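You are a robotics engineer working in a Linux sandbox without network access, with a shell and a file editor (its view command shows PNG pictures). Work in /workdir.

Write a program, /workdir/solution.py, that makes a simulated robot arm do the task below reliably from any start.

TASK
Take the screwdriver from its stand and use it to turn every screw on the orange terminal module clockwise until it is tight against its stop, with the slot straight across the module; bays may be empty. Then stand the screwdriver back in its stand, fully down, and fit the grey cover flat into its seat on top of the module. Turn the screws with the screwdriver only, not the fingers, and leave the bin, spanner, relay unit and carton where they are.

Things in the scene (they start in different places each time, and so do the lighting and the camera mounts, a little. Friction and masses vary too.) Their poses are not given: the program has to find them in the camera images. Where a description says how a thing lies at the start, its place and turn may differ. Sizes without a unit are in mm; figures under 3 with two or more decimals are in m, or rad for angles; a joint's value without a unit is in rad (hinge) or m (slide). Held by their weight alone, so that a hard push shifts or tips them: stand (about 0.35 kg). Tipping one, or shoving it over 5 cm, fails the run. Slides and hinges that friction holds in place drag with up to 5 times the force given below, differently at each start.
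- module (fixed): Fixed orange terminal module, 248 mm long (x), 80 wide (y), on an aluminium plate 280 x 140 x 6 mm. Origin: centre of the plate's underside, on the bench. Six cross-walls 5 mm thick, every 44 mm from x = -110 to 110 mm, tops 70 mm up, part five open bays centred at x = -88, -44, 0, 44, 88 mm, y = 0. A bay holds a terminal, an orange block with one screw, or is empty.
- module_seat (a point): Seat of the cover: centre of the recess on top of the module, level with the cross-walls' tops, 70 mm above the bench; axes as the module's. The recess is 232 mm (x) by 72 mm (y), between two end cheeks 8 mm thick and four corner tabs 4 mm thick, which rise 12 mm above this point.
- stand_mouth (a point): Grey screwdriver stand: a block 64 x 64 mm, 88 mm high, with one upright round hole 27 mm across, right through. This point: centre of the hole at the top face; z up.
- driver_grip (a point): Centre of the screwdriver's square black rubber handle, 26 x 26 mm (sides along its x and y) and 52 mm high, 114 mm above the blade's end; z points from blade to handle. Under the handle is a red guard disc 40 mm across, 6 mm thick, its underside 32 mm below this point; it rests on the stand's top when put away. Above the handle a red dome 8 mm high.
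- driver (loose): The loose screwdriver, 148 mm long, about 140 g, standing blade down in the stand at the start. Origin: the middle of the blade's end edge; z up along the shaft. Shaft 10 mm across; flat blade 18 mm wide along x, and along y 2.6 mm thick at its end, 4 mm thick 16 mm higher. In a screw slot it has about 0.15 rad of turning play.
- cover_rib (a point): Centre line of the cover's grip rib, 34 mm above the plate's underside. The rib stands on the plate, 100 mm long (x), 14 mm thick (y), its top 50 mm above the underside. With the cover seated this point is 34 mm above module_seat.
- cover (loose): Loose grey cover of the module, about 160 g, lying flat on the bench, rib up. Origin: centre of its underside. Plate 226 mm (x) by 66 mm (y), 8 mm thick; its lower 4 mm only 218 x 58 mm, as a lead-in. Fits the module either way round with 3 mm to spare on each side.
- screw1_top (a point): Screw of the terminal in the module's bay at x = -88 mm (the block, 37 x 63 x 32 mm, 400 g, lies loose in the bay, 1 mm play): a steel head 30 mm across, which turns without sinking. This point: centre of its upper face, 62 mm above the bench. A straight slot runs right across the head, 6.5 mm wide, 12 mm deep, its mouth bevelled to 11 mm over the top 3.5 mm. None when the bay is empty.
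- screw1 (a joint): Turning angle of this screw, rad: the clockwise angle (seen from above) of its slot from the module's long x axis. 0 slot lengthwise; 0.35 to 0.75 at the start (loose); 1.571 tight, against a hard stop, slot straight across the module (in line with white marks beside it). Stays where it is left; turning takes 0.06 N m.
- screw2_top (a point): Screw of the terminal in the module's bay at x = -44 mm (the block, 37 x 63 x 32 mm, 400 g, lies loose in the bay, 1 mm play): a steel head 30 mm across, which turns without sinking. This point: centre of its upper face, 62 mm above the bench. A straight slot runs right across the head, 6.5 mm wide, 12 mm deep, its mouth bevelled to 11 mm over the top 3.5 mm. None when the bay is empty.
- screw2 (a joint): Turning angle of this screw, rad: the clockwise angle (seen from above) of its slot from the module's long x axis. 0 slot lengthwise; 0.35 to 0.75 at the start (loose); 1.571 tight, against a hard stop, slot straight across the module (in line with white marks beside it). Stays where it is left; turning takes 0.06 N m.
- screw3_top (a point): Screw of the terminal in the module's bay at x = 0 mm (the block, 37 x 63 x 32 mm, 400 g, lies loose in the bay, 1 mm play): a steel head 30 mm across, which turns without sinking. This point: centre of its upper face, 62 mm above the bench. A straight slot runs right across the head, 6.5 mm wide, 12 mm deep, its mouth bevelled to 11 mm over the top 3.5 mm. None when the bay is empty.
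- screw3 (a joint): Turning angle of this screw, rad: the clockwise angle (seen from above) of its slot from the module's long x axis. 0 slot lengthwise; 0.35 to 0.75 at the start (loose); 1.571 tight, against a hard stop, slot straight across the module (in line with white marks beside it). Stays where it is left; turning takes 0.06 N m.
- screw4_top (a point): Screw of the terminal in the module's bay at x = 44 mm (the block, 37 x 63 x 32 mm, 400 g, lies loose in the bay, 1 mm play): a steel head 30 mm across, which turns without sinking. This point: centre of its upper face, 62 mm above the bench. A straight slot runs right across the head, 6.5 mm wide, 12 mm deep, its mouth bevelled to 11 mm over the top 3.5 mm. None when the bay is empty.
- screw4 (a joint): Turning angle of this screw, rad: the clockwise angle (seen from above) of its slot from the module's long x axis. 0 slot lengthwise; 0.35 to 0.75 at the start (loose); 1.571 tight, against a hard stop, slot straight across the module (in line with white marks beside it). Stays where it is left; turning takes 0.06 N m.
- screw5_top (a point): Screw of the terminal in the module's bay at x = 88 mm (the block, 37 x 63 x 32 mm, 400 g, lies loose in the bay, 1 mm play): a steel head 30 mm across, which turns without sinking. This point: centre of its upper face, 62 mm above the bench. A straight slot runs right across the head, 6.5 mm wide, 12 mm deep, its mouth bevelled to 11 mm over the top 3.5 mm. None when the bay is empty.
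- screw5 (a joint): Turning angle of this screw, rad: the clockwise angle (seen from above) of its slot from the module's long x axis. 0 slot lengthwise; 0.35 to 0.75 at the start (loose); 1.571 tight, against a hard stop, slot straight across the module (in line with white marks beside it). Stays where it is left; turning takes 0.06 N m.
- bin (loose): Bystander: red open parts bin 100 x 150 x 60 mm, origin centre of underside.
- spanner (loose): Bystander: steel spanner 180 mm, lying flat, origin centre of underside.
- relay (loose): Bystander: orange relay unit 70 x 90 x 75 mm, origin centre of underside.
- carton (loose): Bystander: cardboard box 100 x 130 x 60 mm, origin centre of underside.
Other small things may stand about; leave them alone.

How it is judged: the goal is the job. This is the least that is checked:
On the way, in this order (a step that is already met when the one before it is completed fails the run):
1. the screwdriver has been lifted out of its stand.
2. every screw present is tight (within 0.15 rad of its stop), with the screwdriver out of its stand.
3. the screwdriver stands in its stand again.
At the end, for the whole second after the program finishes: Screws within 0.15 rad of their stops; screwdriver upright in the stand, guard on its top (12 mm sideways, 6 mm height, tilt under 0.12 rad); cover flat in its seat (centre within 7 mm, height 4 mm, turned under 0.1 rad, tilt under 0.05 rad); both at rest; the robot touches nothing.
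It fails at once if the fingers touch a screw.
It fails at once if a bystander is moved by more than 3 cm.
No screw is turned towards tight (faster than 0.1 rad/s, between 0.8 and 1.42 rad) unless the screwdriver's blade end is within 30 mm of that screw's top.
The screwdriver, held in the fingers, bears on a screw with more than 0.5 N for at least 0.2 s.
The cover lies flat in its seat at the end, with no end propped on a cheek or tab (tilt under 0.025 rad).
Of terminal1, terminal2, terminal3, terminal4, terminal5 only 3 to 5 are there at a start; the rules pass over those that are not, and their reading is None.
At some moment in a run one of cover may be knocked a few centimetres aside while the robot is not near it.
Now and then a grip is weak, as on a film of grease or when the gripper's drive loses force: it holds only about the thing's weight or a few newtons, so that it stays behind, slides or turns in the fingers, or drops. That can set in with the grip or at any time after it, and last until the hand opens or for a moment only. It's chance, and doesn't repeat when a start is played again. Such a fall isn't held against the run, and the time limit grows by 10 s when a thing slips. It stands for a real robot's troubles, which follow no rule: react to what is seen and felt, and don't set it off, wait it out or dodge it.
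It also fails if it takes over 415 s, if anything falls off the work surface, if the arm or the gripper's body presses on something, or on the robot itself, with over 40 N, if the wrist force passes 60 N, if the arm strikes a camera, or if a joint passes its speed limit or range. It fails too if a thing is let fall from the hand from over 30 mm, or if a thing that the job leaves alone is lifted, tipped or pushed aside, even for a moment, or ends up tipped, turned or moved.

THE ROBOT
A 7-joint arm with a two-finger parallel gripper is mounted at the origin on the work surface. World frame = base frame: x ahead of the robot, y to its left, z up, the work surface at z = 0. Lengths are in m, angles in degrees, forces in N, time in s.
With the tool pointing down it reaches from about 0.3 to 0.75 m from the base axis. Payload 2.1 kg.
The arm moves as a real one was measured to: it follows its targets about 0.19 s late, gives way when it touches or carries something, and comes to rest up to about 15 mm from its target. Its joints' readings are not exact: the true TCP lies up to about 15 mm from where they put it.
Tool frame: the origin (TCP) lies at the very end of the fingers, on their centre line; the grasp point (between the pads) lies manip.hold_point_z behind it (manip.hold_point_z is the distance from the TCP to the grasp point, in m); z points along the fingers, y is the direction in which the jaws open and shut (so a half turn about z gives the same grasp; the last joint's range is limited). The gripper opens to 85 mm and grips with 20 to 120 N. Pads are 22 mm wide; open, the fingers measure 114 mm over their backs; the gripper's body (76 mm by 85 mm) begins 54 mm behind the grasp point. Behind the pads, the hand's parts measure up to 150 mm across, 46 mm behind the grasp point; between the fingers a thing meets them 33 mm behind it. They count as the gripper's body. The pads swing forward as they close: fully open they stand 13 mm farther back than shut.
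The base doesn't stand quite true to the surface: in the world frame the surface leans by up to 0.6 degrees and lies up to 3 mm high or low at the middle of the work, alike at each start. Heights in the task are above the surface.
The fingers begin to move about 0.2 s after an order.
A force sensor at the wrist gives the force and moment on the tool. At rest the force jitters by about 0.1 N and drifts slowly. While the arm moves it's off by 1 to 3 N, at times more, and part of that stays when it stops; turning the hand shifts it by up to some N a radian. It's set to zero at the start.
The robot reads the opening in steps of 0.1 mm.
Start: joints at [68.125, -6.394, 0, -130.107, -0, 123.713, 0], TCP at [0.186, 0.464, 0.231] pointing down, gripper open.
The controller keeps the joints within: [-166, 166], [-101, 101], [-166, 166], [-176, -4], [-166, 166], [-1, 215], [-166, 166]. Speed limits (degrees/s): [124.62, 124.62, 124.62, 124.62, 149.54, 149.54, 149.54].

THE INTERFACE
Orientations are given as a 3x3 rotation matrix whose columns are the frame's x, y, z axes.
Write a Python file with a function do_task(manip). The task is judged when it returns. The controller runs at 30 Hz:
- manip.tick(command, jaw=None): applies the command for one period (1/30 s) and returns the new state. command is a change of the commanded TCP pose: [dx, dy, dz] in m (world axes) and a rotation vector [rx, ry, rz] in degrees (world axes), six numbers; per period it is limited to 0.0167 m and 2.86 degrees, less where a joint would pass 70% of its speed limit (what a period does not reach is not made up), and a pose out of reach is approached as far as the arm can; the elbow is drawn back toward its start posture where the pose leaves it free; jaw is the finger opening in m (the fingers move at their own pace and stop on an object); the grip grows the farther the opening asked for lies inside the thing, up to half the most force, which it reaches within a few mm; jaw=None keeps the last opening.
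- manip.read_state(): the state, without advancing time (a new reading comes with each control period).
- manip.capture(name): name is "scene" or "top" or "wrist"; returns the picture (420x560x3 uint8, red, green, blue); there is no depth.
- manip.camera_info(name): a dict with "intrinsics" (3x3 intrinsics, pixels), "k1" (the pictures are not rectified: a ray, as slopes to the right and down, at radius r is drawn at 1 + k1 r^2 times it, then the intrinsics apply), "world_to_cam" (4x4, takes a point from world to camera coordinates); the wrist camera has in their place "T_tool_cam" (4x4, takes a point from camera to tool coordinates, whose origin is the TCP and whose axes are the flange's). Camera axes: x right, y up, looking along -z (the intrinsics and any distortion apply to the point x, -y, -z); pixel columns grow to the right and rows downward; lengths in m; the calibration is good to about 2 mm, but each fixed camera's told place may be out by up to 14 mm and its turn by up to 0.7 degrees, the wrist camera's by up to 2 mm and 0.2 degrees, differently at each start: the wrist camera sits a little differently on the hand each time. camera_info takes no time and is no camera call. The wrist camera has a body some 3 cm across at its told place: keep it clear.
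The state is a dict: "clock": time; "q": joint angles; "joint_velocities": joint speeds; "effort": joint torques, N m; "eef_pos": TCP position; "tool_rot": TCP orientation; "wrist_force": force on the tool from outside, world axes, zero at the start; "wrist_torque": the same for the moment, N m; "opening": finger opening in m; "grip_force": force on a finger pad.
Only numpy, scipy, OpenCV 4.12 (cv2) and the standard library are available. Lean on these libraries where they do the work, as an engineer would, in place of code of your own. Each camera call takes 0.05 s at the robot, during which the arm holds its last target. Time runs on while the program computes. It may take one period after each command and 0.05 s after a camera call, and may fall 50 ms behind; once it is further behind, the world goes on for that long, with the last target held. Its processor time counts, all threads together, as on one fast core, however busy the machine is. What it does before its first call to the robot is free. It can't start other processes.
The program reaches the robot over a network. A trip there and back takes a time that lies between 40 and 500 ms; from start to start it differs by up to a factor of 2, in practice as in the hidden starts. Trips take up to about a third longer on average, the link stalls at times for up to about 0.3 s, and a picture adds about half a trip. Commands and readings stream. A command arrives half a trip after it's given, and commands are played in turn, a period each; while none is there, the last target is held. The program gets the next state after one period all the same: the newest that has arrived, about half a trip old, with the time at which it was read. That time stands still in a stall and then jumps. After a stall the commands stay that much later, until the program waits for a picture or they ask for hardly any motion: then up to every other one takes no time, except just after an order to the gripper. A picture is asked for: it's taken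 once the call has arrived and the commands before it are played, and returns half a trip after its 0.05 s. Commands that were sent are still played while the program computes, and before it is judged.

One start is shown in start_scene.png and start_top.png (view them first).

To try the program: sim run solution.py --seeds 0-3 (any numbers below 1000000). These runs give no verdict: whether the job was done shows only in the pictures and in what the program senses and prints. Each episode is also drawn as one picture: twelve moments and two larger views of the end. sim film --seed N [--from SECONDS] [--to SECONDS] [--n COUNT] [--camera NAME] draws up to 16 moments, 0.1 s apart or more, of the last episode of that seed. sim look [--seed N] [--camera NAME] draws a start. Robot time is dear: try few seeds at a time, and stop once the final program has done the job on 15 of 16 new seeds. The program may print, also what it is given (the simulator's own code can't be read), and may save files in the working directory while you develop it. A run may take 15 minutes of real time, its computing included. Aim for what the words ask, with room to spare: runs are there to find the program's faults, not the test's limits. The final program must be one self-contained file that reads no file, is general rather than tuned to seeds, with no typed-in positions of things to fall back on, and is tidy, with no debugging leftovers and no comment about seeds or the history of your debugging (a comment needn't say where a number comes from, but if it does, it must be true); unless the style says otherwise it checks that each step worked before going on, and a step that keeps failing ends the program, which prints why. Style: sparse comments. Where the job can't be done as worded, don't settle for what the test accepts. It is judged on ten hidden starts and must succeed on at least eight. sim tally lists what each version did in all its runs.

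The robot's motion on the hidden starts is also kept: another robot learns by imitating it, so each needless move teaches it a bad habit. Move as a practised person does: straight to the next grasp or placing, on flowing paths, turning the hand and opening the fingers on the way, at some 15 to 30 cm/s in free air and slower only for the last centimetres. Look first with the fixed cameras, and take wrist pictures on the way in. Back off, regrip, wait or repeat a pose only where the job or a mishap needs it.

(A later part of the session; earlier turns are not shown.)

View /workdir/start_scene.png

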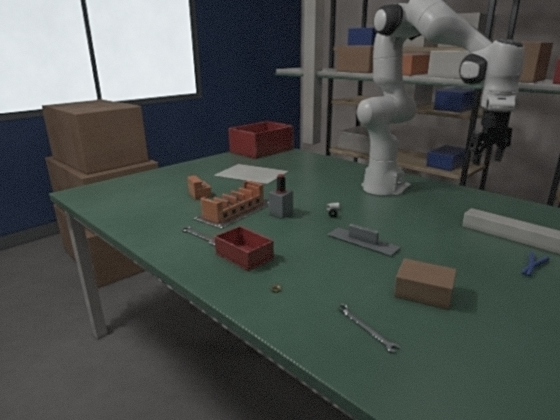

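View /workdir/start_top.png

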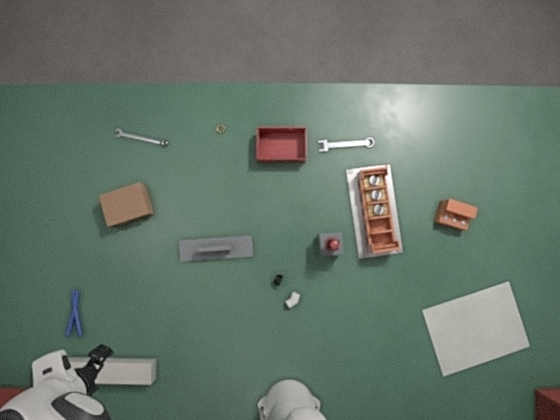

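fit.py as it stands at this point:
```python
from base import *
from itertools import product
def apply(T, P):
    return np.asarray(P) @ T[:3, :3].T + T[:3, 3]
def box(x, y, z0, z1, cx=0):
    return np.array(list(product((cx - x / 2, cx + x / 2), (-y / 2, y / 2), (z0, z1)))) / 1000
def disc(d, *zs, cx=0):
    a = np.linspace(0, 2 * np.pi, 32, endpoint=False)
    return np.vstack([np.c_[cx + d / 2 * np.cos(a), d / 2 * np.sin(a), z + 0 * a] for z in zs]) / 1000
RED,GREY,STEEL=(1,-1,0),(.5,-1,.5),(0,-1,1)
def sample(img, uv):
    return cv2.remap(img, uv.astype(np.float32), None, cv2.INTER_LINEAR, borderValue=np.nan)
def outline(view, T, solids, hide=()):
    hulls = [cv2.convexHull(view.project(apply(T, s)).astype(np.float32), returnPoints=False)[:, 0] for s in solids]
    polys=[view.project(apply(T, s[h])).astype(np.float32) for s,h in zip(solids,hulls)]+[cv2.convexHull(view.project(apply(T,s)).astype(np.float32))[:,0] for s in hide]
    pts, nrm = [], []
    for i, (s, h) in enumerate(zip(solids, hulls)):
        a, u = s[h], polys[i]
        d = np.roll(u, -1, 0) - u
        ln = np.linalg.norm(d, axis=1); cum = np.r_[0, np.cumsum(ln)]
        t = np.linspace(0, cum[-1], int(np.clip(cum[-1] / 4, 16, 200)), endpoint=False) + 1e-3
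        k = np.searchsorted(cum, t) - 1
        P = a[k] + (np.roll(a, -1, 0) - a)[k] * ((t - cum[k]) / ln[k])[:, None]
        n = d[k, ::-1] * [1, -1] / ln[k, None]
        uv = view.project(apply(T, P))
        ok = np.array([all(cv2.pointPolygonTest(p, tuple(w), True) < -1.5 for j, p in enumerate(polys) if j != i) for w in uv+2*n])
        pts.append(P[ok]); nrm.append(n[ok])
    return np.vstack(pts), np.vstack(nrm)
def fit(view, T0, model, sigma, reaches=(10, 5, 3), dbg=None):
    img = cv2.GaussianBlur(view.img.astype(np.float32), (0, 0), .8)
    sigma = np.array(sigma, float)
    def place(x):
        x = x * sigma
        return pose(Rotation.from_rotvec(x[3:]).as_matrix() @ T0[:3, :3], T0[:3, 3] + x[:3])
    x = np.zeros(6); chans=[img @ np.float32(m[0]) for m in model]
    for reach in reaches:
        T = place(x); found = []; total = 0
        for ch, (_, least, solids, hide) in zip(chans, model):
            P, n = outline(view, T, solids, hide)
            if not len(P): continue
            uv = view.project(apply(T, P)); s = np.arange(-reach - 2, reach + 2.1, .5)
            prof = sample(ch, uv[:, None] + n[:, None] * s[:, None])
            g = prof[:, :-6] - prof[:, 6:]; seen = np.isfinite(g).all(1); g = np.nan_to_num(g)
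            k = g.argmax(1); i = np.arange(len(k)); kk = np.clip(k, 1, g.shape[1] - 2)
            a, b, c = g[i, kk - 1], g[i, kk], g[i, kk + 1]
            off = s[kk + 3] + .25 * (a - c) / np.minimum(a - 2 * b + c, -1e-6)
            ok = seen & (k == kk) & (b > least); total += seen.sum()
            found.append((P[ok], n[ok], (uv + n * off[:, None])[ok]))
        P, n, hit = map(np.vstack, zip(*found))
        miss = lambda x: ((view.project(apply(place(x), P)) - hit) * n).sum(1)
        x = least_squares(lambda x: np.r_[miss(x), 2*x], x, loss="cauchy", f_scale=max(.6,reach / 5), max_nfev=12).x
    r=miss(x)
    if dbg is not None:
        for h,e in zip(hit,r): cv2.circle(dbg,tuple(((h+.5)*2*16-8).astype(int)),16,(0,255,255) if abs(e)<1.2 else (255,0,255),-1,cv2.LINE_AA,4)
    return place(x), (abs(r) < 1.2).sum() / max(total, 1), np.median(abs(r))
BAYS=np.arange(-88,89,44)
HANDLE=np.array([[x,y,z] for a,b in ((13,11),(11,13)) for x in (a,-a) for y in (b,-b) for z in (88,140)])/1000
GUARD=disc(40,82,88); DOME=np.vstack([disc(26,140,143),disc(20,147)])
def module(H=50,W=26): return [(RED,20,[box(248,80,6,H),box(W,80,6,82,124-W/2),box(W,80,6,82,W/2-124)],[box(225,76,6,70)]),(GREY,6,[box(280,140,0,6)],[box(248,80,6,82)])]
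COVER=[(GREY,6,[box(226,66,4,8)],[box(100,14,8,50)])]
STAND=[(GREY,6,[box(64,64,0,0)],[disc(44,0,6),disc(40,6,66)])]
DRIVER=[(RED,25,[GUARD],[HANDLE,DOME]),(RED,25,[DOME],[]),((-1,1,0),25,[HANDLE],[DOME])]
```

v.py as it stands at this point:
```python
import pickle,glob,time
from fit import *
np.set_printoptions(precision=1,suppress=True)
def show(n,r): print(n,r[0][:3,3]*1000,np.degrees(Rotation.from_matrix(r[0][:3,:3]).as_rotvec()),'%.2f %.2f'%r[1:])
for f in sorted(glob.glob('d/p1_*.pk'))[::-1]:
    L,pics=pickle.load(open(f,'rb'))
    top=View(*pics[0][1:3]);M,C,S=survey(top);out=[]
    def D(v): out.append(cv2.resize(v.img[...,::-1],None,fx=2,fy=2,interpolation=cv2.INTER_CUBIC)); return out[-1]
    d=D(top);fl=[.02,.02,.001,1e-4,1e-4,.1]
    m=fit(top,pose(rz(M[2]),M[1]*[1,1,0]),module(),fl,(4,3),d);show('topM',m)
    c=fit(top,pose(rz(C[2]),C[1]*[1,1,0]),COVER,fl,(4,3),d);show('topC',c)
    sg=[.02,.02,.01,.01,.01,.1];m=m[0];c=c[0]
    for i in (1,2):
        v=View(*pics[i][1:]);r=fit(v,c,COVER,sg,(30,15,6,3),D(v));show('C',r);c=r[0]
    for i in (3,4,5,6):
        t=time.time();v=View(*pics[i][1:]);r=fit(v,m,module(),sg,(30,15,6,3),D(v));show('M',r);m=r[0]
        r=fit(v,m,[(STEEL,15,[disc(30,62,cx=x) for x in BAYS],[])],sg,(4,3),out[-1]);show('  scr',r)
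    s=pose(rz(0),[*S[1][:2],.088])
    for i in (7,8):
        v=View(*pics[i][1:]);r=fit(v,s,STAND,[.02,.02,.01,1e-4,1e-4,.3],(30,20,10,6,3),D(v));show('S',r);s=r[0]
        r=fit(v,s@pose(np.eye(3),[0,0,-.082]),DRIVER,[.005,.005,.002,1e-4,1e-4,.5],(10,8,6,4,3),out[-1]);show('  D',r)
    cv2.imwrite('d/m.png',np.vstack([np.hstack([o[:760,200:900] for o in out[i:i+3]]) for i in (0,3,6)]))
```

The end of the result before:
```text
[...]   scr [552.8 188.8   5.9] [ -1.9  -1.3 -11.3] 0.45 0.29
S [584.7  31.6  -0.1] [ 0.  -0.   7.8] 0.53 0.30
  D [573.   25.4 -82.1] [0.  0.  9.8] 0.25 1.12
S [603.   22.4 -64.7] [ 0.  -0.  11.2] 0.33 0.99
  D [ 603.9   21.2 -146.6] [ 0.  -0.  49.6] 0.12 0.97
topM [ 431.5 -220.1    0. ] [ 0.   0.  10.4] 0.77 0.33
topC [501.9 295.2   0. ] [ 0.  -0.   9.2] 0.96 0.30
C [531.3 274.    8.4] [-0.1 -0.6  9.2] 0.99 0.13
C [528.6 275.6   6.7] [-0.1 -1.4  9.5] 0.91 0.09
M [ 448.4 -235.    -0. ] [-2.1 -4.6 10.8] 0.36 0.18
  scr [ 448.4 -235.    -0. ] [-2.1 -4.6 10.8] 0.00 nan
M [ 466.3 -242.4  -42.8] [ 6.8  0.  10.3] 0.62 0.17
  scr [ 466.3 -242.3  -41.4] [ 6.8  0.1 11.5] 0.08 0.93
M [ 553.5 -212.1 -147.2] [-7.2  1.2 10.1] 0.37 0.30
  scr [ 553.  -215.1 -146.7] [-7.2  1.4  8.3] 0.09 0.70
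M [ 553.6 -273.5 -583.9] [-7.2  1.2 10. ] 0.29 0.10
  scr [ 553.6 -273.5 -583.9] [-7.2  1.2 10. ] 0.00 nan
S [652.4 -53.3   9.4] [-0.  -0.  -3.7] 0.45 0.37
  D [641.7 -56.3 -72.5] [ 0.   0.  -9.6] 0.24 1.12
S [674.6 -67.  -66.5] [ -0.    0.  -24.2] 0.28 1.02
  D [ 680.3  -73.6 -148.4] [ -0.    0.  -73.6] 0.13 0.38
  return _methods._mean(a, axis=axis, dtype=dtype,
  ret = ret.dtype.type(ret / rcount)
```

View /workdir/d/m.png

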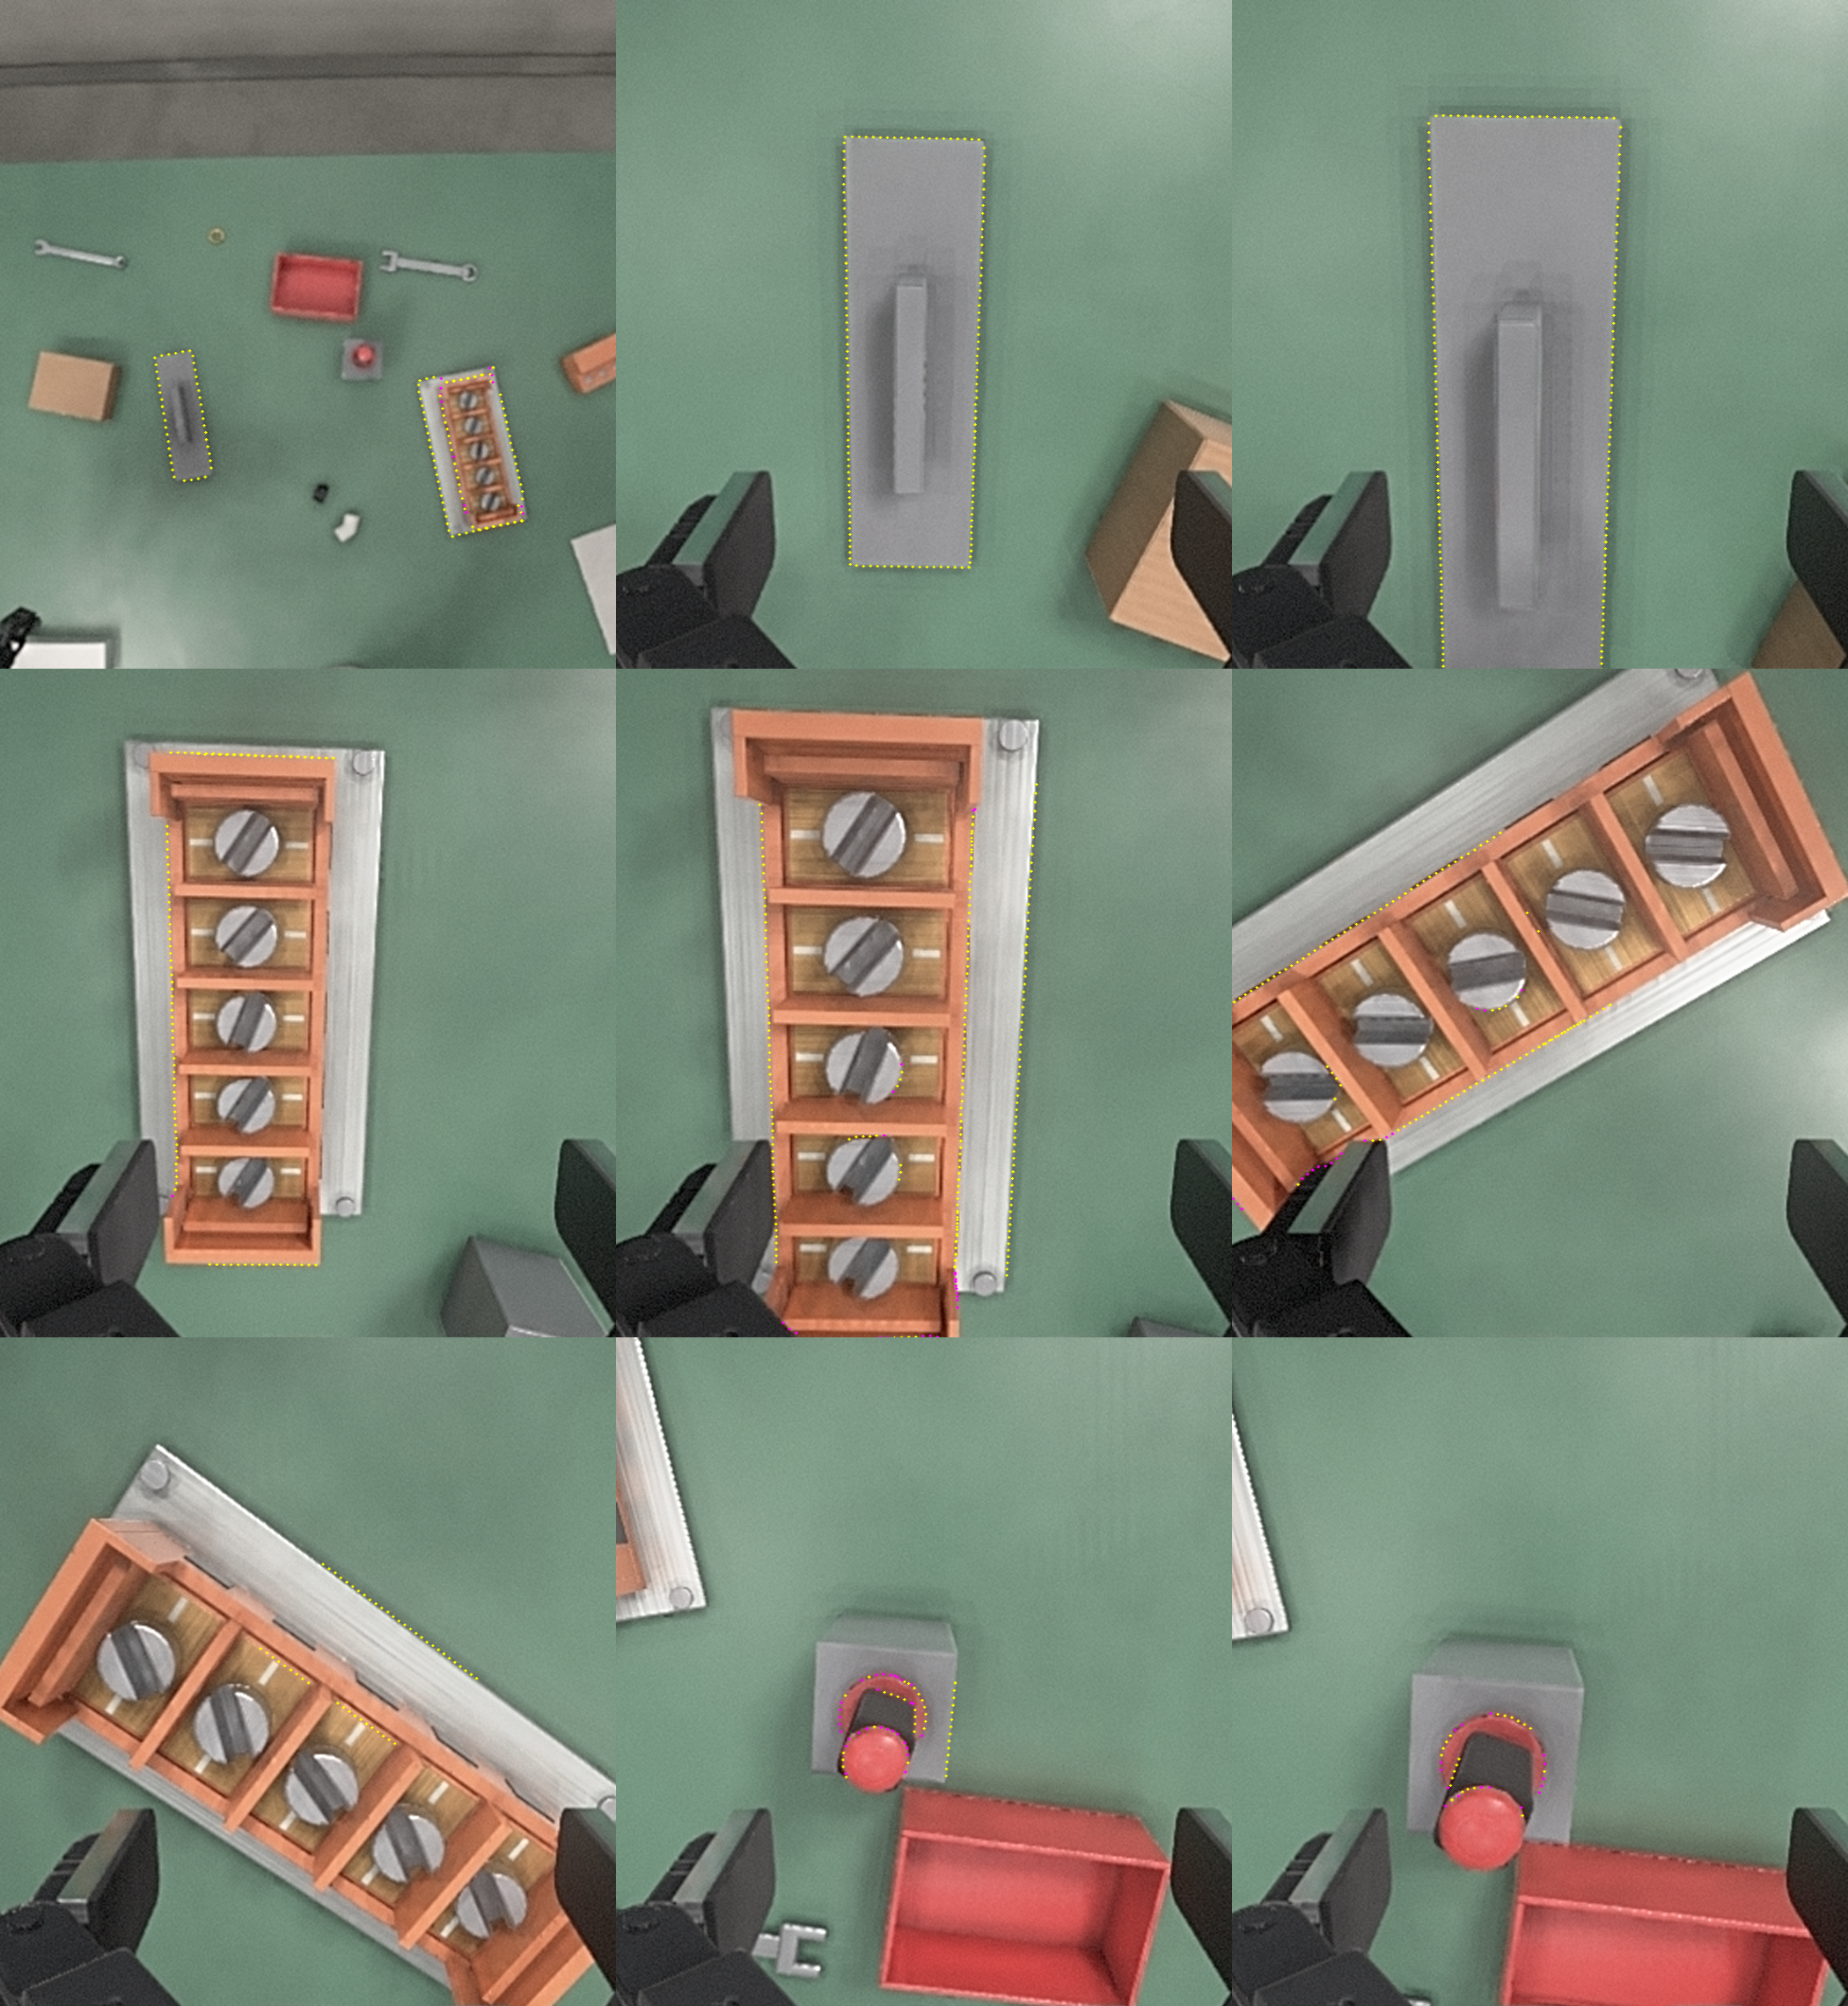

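```bash
cd /workdir; python3 - <<'E'
s=open('fit.py').read()
s=s.replace('''x = least_squares(lambda x: np.r_[miss(x), 2*x], x, loss="cauchy", f_scale=max(.6,reach / 5), max_nfev=12).x''','''w=max(.6,reach/5)
        soft=lambda r: w*np.sign(r)*np.sqrt(np.log1p((r/w)**2))
        x = least_squares(lambda x: np.r_[soft(miss(x)), x], x, max_nfev=12).x''')
s=s.replace("BAYS=",'''def search(view,T0,model,span,yaws=(0,),step=.002):
    img = cv2.GaussianBlur(view.img.astype(np.float32), (0, 0), 1.5)
    chans=[np.clip(np.dstack(np.gradient(img @ np.float32(m[0]))[::-1])*-4/m[1],-2,2) for m in model]
    g=np.arange(-span,span+1e-6,step); D=np.array([(x,y,0) for x in g for y in g]); best=(-9,)
    for a in yaws:
        T=pose(rz(a)@T0[:3,:3],T0[:3,3]); sc=[]
        for ch,(_,_,solids,hide) in zip(chans,model):
            P,n=outline(view,T,solids,hide); k=len(P)//80+1; P,n=P[::k],n[::k]
            if len(P): sc.append(np.nan_to_num((sample(ch,view.project(apply(T,P)+D[:,None]))*n).sum(-1)))
        sc=np.hstack(sc).mean(1)
        if sc.max()>best[0]: best=(sc.max(),pose(T[:3,:3],T[:3,3]+D[sc.argmax()]))
    return best[1]
BAYS=''')
open('fit.py','w').write(s)
s=open('v.py').read()
s=s.replace("fit(v,c,COVER,sg,(30,15,6,3)","fit(v,search(v,c,COVER,.05),COVER,sg,(10,6,3)").replace("fit(v,m,module(),sg,(30,15,6,3)","fit(v,search(v,m,module(),.05),module(),sg,(10,6,3)")
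s=s.replace("r=fit(v,s,STAND,[.02,.02,.01,1e-4,1e-4,.3],(30,20,10,6,3)","s=search(v,s@pose(np.eye(3),[0,0,-.082]),DRIVER[:2],.05)@pose(np.eye(3),[0,0,.082]);r=fit(v,search(v,s,STAND,.008,np.arange(-.8,.8,.1)),STAND,[.02,.02,.01,1e-4,1e-4,.3],(8,5,3)")
s=s.replace("fit(v,s@pose(np.eye(3),[0,0,-.082]),DRIVER,[.005,.005,.002,1e-4,1e-4,.5],(10,8,6,4,3)","fit(v,search(v,s@pose(np.eye(3),[0,0,-.082]),DRIVER,.008,np.arange(-.8,.8,.1)),DRIVER,[.005,.005,.01,1e-4,1e-4,.5],(5,4,3)")
s=s.replace("        r=fit(v,m,[(STEEL","        print('   H',[(H,round(fit(v,m,module(H),sg,(4,3))[2],2)) for H in range(42,56,2)])\n        r=fit(v,m,[(STEEL")
open('v.py','w').write(s)
E
python3 v.py
```

View /workdir/d/m.png

```text
topM [548.2 202.3   0.1] [  0.    0.  -11.7] 0.85 0.55
topC [ 590.7 -276.1    0.1] [ -0.   -0.  -20.6] 0.93 0.35
C [ 591.7 -292.     6.3] [ -0.2   0.  -20.7] 0.98 0.14
C [ 590.4 -290.7    5.1] [ -0.8  -0.5 -20.3] 0.94 0.12
M [555.7 189.5   6.2] [ -0.7  -1.4 -11.4] 0.91 0.19
   H [(42, np.float64(0.2)), (44, np.float64(0.19)), (46, np.float64(0.19)), (48, np.float64(0.18)), (50, np.float64(0.2)), (52, np.float64(0.21)), (54, np.float64(0.23))]
  scr [555.1 189.5   6. ] [ -0.7  -1.4 -11.3] 0.57 0.33
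M [553.2 191.5   5.2] [ -0.5  -1.8 -11.2] 0.89 0.13
   H [(42, np.float64(0.15)), (44, np.float64(0.15)), (46, np.float64(0.15)), (48, np.float64(0.15)), (50, np.float64(0.15)), (52, np.float64(0.15)), (54, np.float64(0.28))]
  scr [553.5 191.6   5.1] [ -0.5  -1.9 -11.2] 0.51 0.25
M [552.  194.9   6.2] [  0.5  -2.  -11.2] 0.49 0.16
   H [(42, np.float64(0.16)), (44, np.float64(0.15)), (46, np.float64(0.16)), (48, np.float64(0.16)), (50, np.float64(0.17)), (52, np.float64(0.16)), (54, np.float64(0.17))]
  scr [551.8 193.3   5.5] [  0.6  -1.8 -11.2] 0.42 0.22
M [553.  188.3   5.9] [ -1.6  -1.5 -11.2] 0.60 0.57
   H [(42, np.float64(0.92)), (44, np.float64(0.94)), (46, np.float64(0.93)), (48, np.float64(0.94)), (50, np.float64(0.89)), (52, np.float64(0.95)), (54, np.float64(0.99))]
  scr [552.9 189.    6. ] [ -1.7  -1.4 -11.3] 0.44 0.28
S [555.8  21.8  94. ] [-0.   0.   8.1] 1.00 0.10
  D [558.9  22.7  -3.5] [-0.   0.  25.1] 0.67 0.40
S [554.4  23.8  93.6] [ 0.  -0.   8.2] 0.99 0.08
  D [557.9  24.7   0.5] [-0.   0.  24.5] 0.57 0.43
topM [ 431.5 -220.1    0.1] [ 0.   0.  10.3] 0.75 0.30
topC [502.1 295.1   0.1] [ 0.  -0.   9.3] 0.96 0.31
C [531.3 274.    8.5] [-0.  -0.4  9.2] 0.99 0.13
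C [528.6 275.7   6.8] [ 0.1 -1.2  9.5] 0.91 0.10
M [ 448.6 -256.3    5.3] [-1.5 -0.6 10.1] 0.88 0.13
   H [(42, np.float64(0.14)), (44, np.float64(0.11)), (46, np.float64(0.11)), (48, np.float64(0.11)), (50, np.float64(0.1)), (52, np.float64(0.1)), (54, np.float64(0.11))]
  scr [ 447.4 -256.1    6.2] [-1.5 -0.6  9.9] 0.36 0.26
M [ 449.1 -251.7    4.3] [-1.3 -1.1 10.3] 0.82 0.17
   H [(42, np.float64(0.24)), (44, np.float64(0.22)), (46, np.float64(0.18)), (48, np.float64(0.18)), (50, np.float64(0.18)), (52, np.float64(0.2)), (54, np.float64(0.2))]
  scr [ 448.7 -251.5    4.8] [-1.3 -1.  10.3] 0.28 0.25
M [ 448.1 -250.9    4.9] [-1.3 -1.  10.3] 0.81 0.15
   H [(42, np.float64(0.15)), (44, np.float64(0.15)), (46, np.float64(0.15)), (48, np.float64(0.15)), (50, np.float64(0.15)), (52, np.float64(0.16)), (54, np.float64(0.19))]
  scr [ 448.1 -250.5    3.6] [-1.3 -0.9 10.3] 0.26 0.11
M [ 448.3 -253.3    5.1] [-1.4 -0.8 10.3] 0.51 0.08
   H [(42, np.float64(0.09)), (44, np.float64(0.09)), (46, np.float64(0.09)), (48, np.float64(0.09)), (50, np.float64(0.08)), (52, np.float64(0.08)), (54, np.float64(0.08))]
  scr [ 448.4 -253.5    4.4] [-1.5 -0.6 10.3] 0.19 0.31
S [614.5 -55.6  94.7] [-0.  -0.  -4.2] 0.67 0.09
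  D [618.9 -55.6  -0.1] [ -0.   -0.  -14.2] 0.64 0.37
S [613.3 -54.   93.8] [-0.  -0.  -4.1] 0.65 0.08
  D [617.3 -54.3   3.5] [ -0.   -0.  -19.5] 0.63 0.58
```

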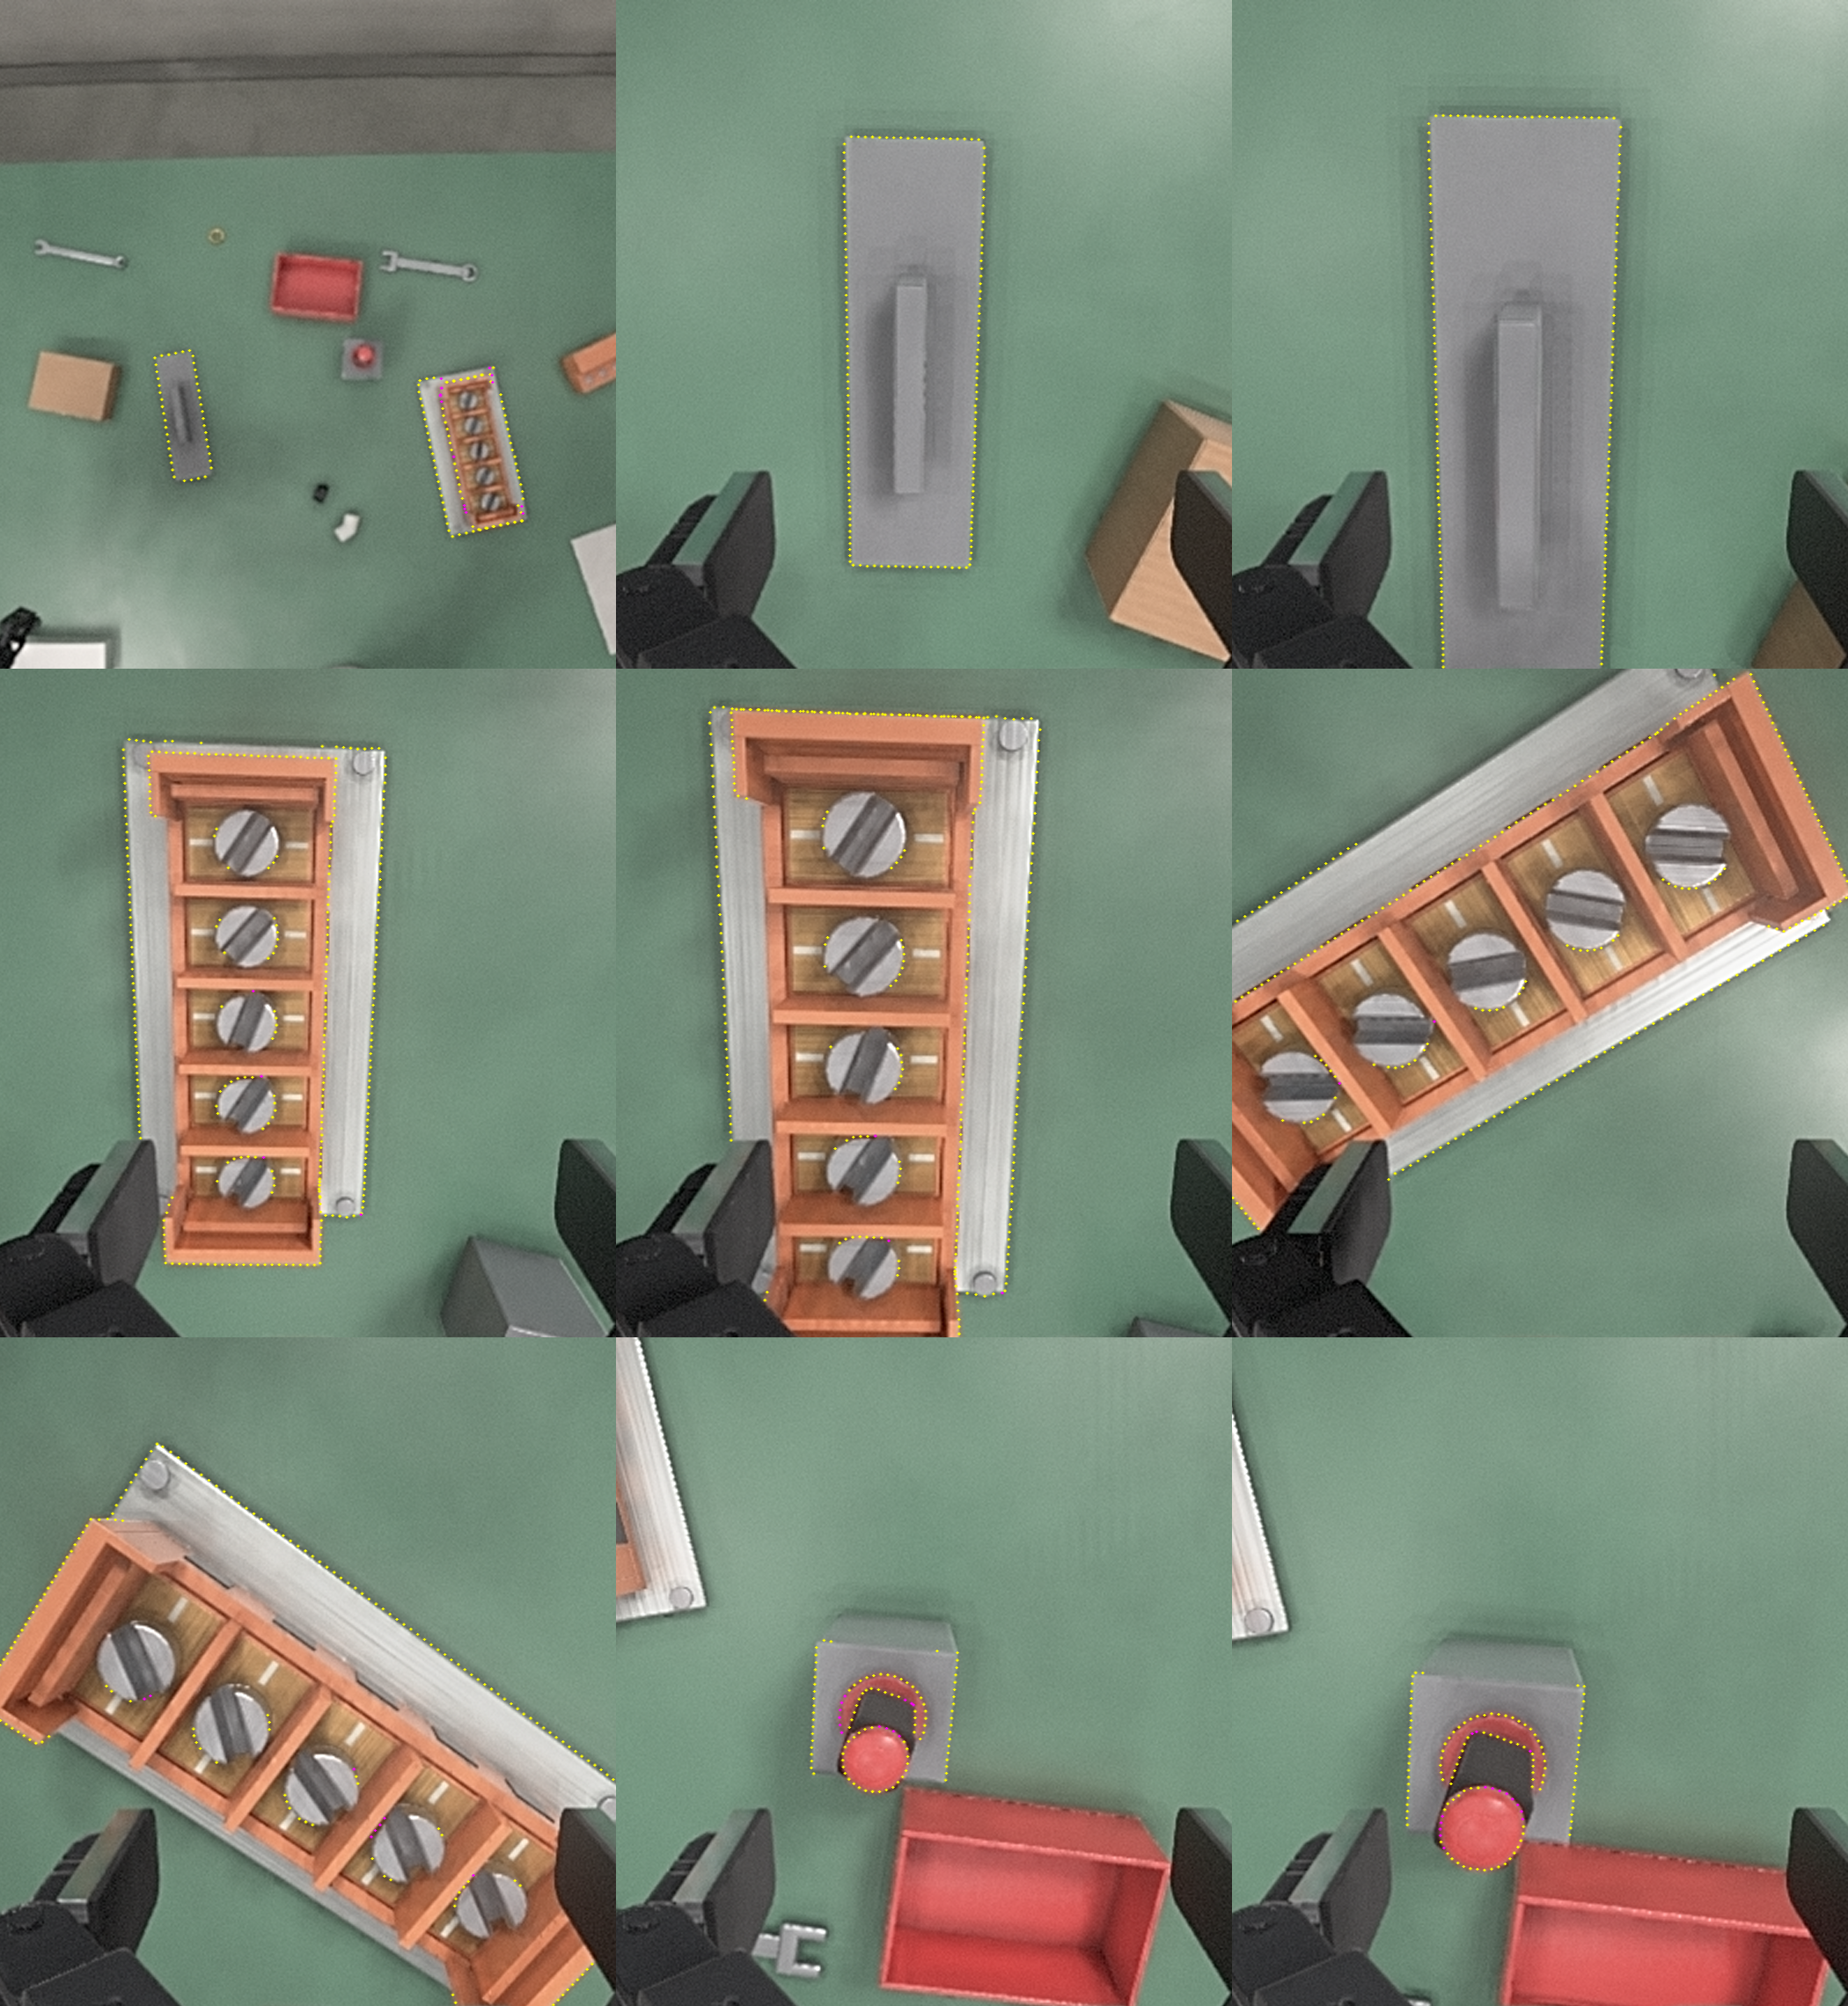

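```bash
cd /workdir; cat > arm.py <<'E'
from scipy.ndimage import uniform_filter1d
DT = 1 / 30
def turn(v):
    return Rotation.from_rotvec(v).as_matrix()
def rotvec(R):
    return Rotation.from_matrix(R).as_rotvec()
def wrap(a, period=2 * np.pi):
    return (a + period / 2) % period - period / 2
def yaw_of(T):
    return np.arctan2(T[1, 0], T[0, 0])
def frame(x):
    return pose(turn([x[4], x[5], 0]) @ down(x[3]), x[:3])
def coords(T):
    axis = np.cross([0, 0, -1], T[:3, 2])
    tilt = axis / max(np.linalg.norm(axis), 1e-9) * np.arccos(np.clip(-T[2, 2], -1, 1))
    bearing = np.arctan2(T[1, 3], T[0, 3])
    return np.r_[T[:3, 3], bearing + wrap(yaw_of(turn(-tilt) @ T[:3, :3]) - bearing), tilt[:2]]
class Arm:
    def __init__(self, manip):
        self.manip = manip
        self.state = manip.read_state()
        self.sent = self.tool
        self.ref = coords(self.sent)
        self.offset = np.zeros(6)
        self.log = [np.r_[self.state["clock"], self.ref]]
        self.lag = 0.5
    @property
    def tool(self):
        return pose(self.state["tool_rot"], self.state["eef_pos"])
    def step(self, ref, jaw=None, trim=False):
        self.ref = np.array(ref, float)
        x = self.ref - self.offset
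        T = frame(x)
        self.log = self.log[-60:] + [np.r_[self.state["clock"] + 1e-6 * len(self.log), x]]
        move = np.r_[T[:3, 3] - self.sent[:3, 3], np.degrees(rotvec(T[:3, :3] @ self.sent[:3, :3].T))]
        self.state, self.sent = self.manip.tick(move.tolist(), jaw), T
        if trim:
            log = np.array(self.log); t = self.state["clock"] - self.lag
            then, before = (np.array([np.interp(u, log[:, 0], c) for c in log.T[1:]]) for u in (t, t - 0.2))
            miss = coords(self.tool) - then - self.offset
            miss[3] = wrap(miss[3])
            speed = (then - before) / 0.2 / [.02, .02, .02, .1, .1, .1]
            self.offset += 0.12 * miss / (1 + speed ** 2)
            lim=np.array([.012,.012,.012,.04,.04,.04]); self.offset=np.clip(self.offset,-lim,lim)
    def move(self, *legs, jaw=None, trim=False, blend=0.4):
        pts, times = [self.ref], [0]
        for T, speed in legs:
            x = coords(T) if np.ndim(T) == 2 else T
            d = x - pts[-1]
            times.append(times[-1] + max(np.linalg.norm(d[:3]) / speed, np.linalg.norm(d[3:]) / 1.1, DT))
            pts.append(x)
        t = np.arange(-blend / 2, times[-1] + blend / 2 + DT, DT)
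        path = np.array([np.interp(t, times, c) for c in np.array(pts).T]).T
        for _ in range(2):
            path = uniform_filter1d(path, int(blend / 2 / DT) | 1, axis=0, mode="nearest")
        for x in path: self.step(x, jaw, trim)
    def wait(self, seconds, jaw=None, trim=False):
        for _ in range(round(seconds / DT)): self.step(self.ref, jaw, trim)
    def look(self, name="wrist"):
        t = self.state["clock"]
        img = self.manip.capture(name)
        self.state = self.manip.read_state()
        self.log.append(np.r_[self.state["clock"]-1e-4,self.log[-1][1:]])
        return View(img, self.manip.camera_info(name), self.state if name == "wrist" else None)
E
cat > rec.py <<'E'

import pickle as _pk, time as _time, traceback as _tb, builtins as _b
_task = do_task
class _Rec:
    def __init__(s, m): s.m=m; s.hold_point_z=m.hold_point_z; s.L=[]; s.pics=[]; s.cmd=None
    def read_state(s): return s.m.read_state()
    def camera_info(s,n): return s.m.camera_info(n)
    def tick(s,c,jaw=None):
        if 'HOOK' in globals(): c,jaw=HOOK(s,c,jaw)
        st=s.m.tick(c,jaw); s.L.append((np.array(c),jaw,st)); return st
    def capture(s,n):
        im=s.m.capture(n); s.pics.append((n,im,s.m.camera_info(n),s.m.read_state())); return im
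def do_task(m):
    np.set_printoptions(precision=1,suppress=True,linewidth=200)
    r=_Rec(m); s0=m.read_state(); globals()['REC']=r
    try: _task(r)
    except Exception: print(_tb.format_exc())
    finally:
        tag='%04d'%(int(abs(r.pics[0][2]['world_to_cam'][0][3])*1e6)%10000)
        print('log',tag); _pk.dump((r.L,r.pics,s0),open(f'/workdir/d/r_{tag}.pk','wb'))
E
(cat base.py; tail -n +2 fit.py; cat arm.py -  rec.py) > probe2.py <<'E'
def shift(x=0,y=0,z=0,yaw=0): return pose(rz(yaw),[x,y,z])
FLIP=pose(down(0),[0,0,0])
def do_task(m):
    arm=Arm(m); top=arm.look('top'); print('t',arm.state['clock']); arm.lag=.19+(arm.state['clock']-.05)
    M,C,S=survey(top)
    def rep(n): print(n,round(arm.state['clock'],1),(coords(arm.tool)-arm.ref)*1000,arm.offset*1000,arm.state['wrist_force'],arm.state['opening'],arm.state['grip_force'])
    arm.move((shift(*S[1][:2],.23)@FLIP,.25)); arm.wait(.2); v=arm.look(); rep('a')
    d=search(v,shift(*S[1][:2],.006),DRIVER[:2],.05)
    for i in range(2):
        st=fit(v,search(v,d@shift(z=.082),STAND,.008,np.arange(-.8,.8,.1)),STAND,[.02,.02,.01,1e-4,1e-4,.3],(8,5,3))[0]
        d=st@shift(z=-.082)
        d=fit(v,search(v,d,DRIVER,.008,np.arange(-.8,.8,.1)),DRIVER,[.005,.005,1e-4,1e-4,1e-4,.5],(5,4,3))[0]
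        d=shift(*d[:3,3],wrap(yaw_of(d),np.pi/2)); print(d[:3,3]*1000,yaw_of(d))
        if i==0: arm.move((d@shift(z=.165)@FLIP,.12),jaw=.065,trim=True); arm.wait(.2,trim=True); v=arm.look(); rep('b')
    arm.move((d@shift(z=.1)@FLIP,.07),trim=True); arm.wait(.4,trim=True); rep('c');arm.look()
    arm.wait(1,jaw=.015); rep('d'); arm.look()
    arm.move((d@shift(z=.23)@FLIP,.15)); arm.wait(.3); rep('e'); arm.look()
    Mo=shift(*M[1][:2],0,M[2])
    arm.move((Mo@shift(z=.24)@FLIP,.2)); arm.wait(.3); v=arm.look()
    Mo=fit(v,search(v,Mo,module(),.05),module(),[.02,.02,.01,.01,.01,.1],(10,6,3))[0]
    for x,y in ((-.088,-.5),(0,-.5),(.088,1),(.088,-1.7)):
        arm.move((Mo@shift(x,0,.21,y)@FLIP,.1),(Mo@shift(x,0,.175,y)@FLIP,.05),trim=True); arm.wait(.3,trim=True); arm.look(); rep('f'); arm.wait(.5);arm.look();rep('g')
        arm.move((Mo@shift(x,0,.21,y)@FLIP,.1))
    arm.move((d@shift(z=.23)@FLIP,.2),(d@shift(z=.2)@FLIP,.1)); arm.wait(.3); arm.look()
E
sim run probe2.py --seeds 0-2
```

```text
seed 0: ran (42.21 s, 0.54 s of it while the program computed)
  peaks (forces smoothed over 0.04 s; joint_speed as a share of its limit): {'wrist_N': 4.27, 'joint_speed': 0.47}
  printed:
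    t 0.4417
    a 4.2 [ -2.1  -3.5  -2.8  24.6 -15.  -13.7] [0. 0. 0. 0. 0. 0.] [ 0.7 -0.5 -0.1] 0.085347 0.0
    [557.2  26.8  11.5] 0.4417740295177415
    b 6.1 [ -0.1  -0.6   0.6 -25.   -5.4  20.2] [ -5.   -2.8  -1.2  18.4 -18.4  -5.8] [ 0.5 -0.2 -0.1] 0.06496400000000001 0.0
    [556.4  25.2  11.3] 0.4125038514435968
    c 7.9 [0.2 0.  3.4 7.6 1.3 2. ] [ -1.4  -2.7   2.   -0.1 -22.   11.9] [ 0.5  0.3 -0.2] 0.06496400000000001 0.0
    d 9.6 [ 1.5  0.8  0.   5.6  9.6 -1.4] [ -1.4  -2.7   2.   -0.1 -22.   11.9] [ 0.2 -0.6  1.6] 0.025179 59.010990858078
    e 11.8 [  3.5   5.2 -25.1   8.8  34.8 -15.3] [ -1.4  -2.7   2.   -0.1 -22.   11.9] [ 0.1 -0.6 -0.8] 0.025179 58.61827611923218
    f 17.8 [-1.4 -2.1  1.2 -3.4 -1.9 -5.8] [-0.4  2.5 -4.8 11.7  7.7 34.7] [ 0.4 -1.4 -1.7] 0.025179 58.56850504875183
    g 18.9 [-1.4 -2.1  1.2 -3.5 -1.7 -5.7] [-0.4  2.5 -4.8 11.7  7.7 34.7] [ 0.5 -1.4 -1.6] 0.025179 58.56974244117737
    f 22.7 [  0.6  -1.2   0.1   3.  -10.8   7.5] [ -8.3  -0.5  -2.4 -13.3  -1.1   9.3] [ 0.4 -1.3 -1.5] 0.025179 58.56257379055023
    g 23.8 [  1.   -1.1   0.3   3.  -10.3   6.1] [ -8.3  -0.5  -2.4 -13.3  -1.1   9.3] [ 0.4 -1.1 -1.6] 0.025179 58.56293320655823
    f 28.2 [ 0.7  2.   0.7 -1.4 11.  15.2] [ -7.4  -0.7  -2.5 -16.9   4.    8.2] [ 0.1  0.  -1.5] 0.025179 58.565086126327515
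    g 29.5 [ 1.4  1.6  0.8 -0.5  7.6 12.1] [ -7.4  -0.7  -2.5 -16.9   4.    8.2] [ 0.1  0.2 -1.5] 0.025179 58.563830852508545
    f 35.0 [-6.5  1.4  2.2 -6.8 12.8  4.3] [  0.3  -5.2  -4.1  25.6 -24.1  15.5] [-0.3 -1.7 -1.5] 0.025179 58.56068015098572
    g 36.1 [-6.5  2.8  1.6 -9.6 20.7  5.8] [  0.3  -5.2  -4.1  25.6 -24.1  15.5] [-0.5 -1.8 -1.2] 0.025179 58.566967248916626
    log 4764
seed 1: ran (38.38 s, 0.6 s of it while the program computed)
  peaks (forces smoothed over 0.04 s; joint_speed as a share of its limit): {'wrist_N': 4.01, 'joint_speed': 0.43}
  printed:
    t 0.2917
    a 4.2 [ -2.8  -2.7  -2.8   5.  -19.3 -11.2] [0. 0. 0. 0. 0. 0.] [-0.7  0.1 -0.1] 0.085347 0.0
    [616.3 -51.   12. ] -0.27454213943719186
    b 6.0 [-2.1 -0.1 -1.2 11.1  4.8 14.5] [ -5.9  -1.8  -0.5  12.5 -16.1   3.6] [-1.   0.3 -0.1] 0.06496400000000001 0.0
    [616.4 -53.   11.8] -0.36650285329904847
    c 7.8 [ 1.3  1.5  0.2 -8.   9.2  1.2] [-1.4  0.9  1.1 20.2  6.1 13.1] [-0.9  0.4 -0.1] 0.06496400000000001 0.0
    d 9.3 [  1.9   1.1  -0.6 -10.2   9.2  -1.9] [-1.4  0.9  1.1 20.2  6.1 13.1] [-1.2  0.1  3.4] 0.025179 59.05536353588104
    e 11.4 [  3.9   2.6  -9.6  -6.9  12.4 -22.8] [-1.4  0.9  1.1 20.2  6.1 13.1] [-0.3  0.5 -0.2] 0.025179 58.60004425048828
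    f 17.1 [-5.3  2.2  0.6  4.4 -9.3  0.8] [ 0.9  4.5 -1.9 13.1 24.8  3.2] [-0.8  0.1 -1.2] 0.025070000000000002 58.85764002799988
    g 18.0 [ -5.6   1.7   0.1   3.8 -11.7   3.1] [ 0.9  4.5 -1.9 13.1 24.8  3.2] [-0.8  0.5 -1. ] 0.025070000000000002 58.86011838912964
    f 21.6 [ 2.1 -1.   0.3  0.4  5.2  5.3] [ -8.1  -1.5  -0.9  23.  -10.7  17.6] [-0.8  0.2 -1.1] 0.025070000000000002 58.84931266307831
    g 22.5 [ 2.7 -0.7  0.4  0.4  4.5  4. ] [ -8.1  -1.5  -0.9  23.  -10.7  17.6] [-0.8  0.1 -1. ] 0.025070000000000002 58.84976148605347
    f 26.6 [ 4.9  1.8  0.5 -6.3 15.5  1. ] [ -6.4   4.5  -1.6 -14.5  10.8   8. ] [ 0.1  0.1 -1.4] 0.025070000000000002 58.8480806350708
    g 27.5 [ 5.1  1.3  0.6 -4.6 13.7  0.2] [ -6.4   4.5  -1.6 -14.5  10.8   8. ] [-0.1 -0.  -1.3] 0.025070000000000002 58.84962737560272
    f 32.7 [-4.4  1.1  2.8  2.9 -4.5  3.4] [-0.8  2.7 -3.9 14.7 18.3 11.7] [-1.   0.8 -0.9] 0.025070000000000002 58.85321617126465
    g 33.6 [-4.1  1.   2.5  1.7 -4.8  2.6] [-0.8  2.7 -3.9 14.7 18.3 11.7] [-1.2  0.8 -0.8] 0.025070000000000002 58.853543400764465
    log 1509
seed 2: ran (42.99 s, 0.57 s of it while the program computed)
  peaks (forces smoothed over 0.04 s; joint_speed as a share of its limit): {'wrist_N': 4.3, 'joint_speed': 0.52}
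  printed:
    t 0.4
    a 4.8 [ -3.1  -1.6  -2.9   8.  -16.4  -8.4] [0. 0. 0. 0. 0. 0.] [ 0.1 -0.1 -0.2] 0.085347 0.0
    [642.1 -97.5  10.6] 0.19432334796121123
    b 6.6 [  1.1   1.7  -0.5 -16.6  14.5  15. ] [ -5.7   0.5  -1.    1.6 -12.4   0.8] [-0.4 -0.4 -0.2] 0.06496400000000001 0.0
    [ 640.9 -100.2   10.4] 0.25446150701942116
    c 8.5 [-0.3 -0.1  2.7 -2.1 -0.1  1.5] [ -0.5   4.2   1.3 -23.1  14.1  10. ] [ 0.3 -0.7 -0.5] 0.06496400000000001 0.0
    d 10.1 [ 0.5 -0.7  0.1 10.5 -1.3 -0.9] [ -0.5   4.2   1.3 -23.1  14.1  10. ] [-0.5 -0.3  1.3] 0.025179 58.91153812408447
    e 12.3 [  3.1  -0.2 -23.3  24.3   2.  -18.1] [ -0.5   4.2   1.3 -23.1  14.1  10. ] [ 0.  -0.2 -1.1] 0.025179 58.40271592140198
    f 19.3 [ -7.   -5.1  -0.4 -17.9  -1.6  -9.8] [-0.1  2.  -1.9 17.7  4.1 34.4] [-0.4  0.1 -1.7] 0.025179 58.40602397918701
    g 20.4 [ -7.   -5.   -0.6 -17.7  -1.2  -9.4] [-0.1  2.  -1.9 17.7  4.1 34.4] [-0.3  0.  -1.8] 0.025179 58.40626358985901
    f 24.2 [  1.7  -0.7  -0.1   3.6 -12.3   5.8] [ -8.5  -2.9  -2.8 -11.2  -8.1   8.3] [-0.1 -0.1 -1.6] 0.025179 58.3880889415741
    g 25.3 [  2.1  -0.6   0.1   3.6 -11.6   4.3] [ -8.5  -2.9  -2.8 -11.2  -8.1   8.3] [-0.3 -0.2 -1.6] 0.025179 58.388795256614685
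    f 29.5 [ 1.8  2.4  0.4  1.   9.5 13.1] [ -7.2  -4.1  -2.8 -14.7  -9.7   6.9] [-0.3 -0.3 -1.6] 0.025179 58.42932879924774
    g 30.6 [ 2.3  2.2  0.5  1.4  6.5 10.4] [ -7.2  -4.1  -2.8 -14.7  -9.7   6.9] [-0.4 -0.2 -1.7] 0.025179 58.43066096305847
    f 36.0 [-5.9  0.4  2.1 -2.6  8.8  4.3] [ -0.8  -5.8  -4.9  23.1 -26.   14.2] [-0.2  0.1 -1.8] 0.025179 58.495078682899475
    g 37.1 [-6.   1.6  1.4 -5.7 16.3  6.4] [ -0.8  -5.8  -4.9  23.1 -26.   14.2] [-0.3 -0.1 -1.6] 0.025179 58.45873296260834
    log 9811
seed 0 drawn, picture: /workdir/pics/film_17_0.png
seed 1 drawn, picture: /workdir/pics/film_17_1.png
seed 2 drawn, picture: /workdir/pics/film_17_2.png
3 run
```

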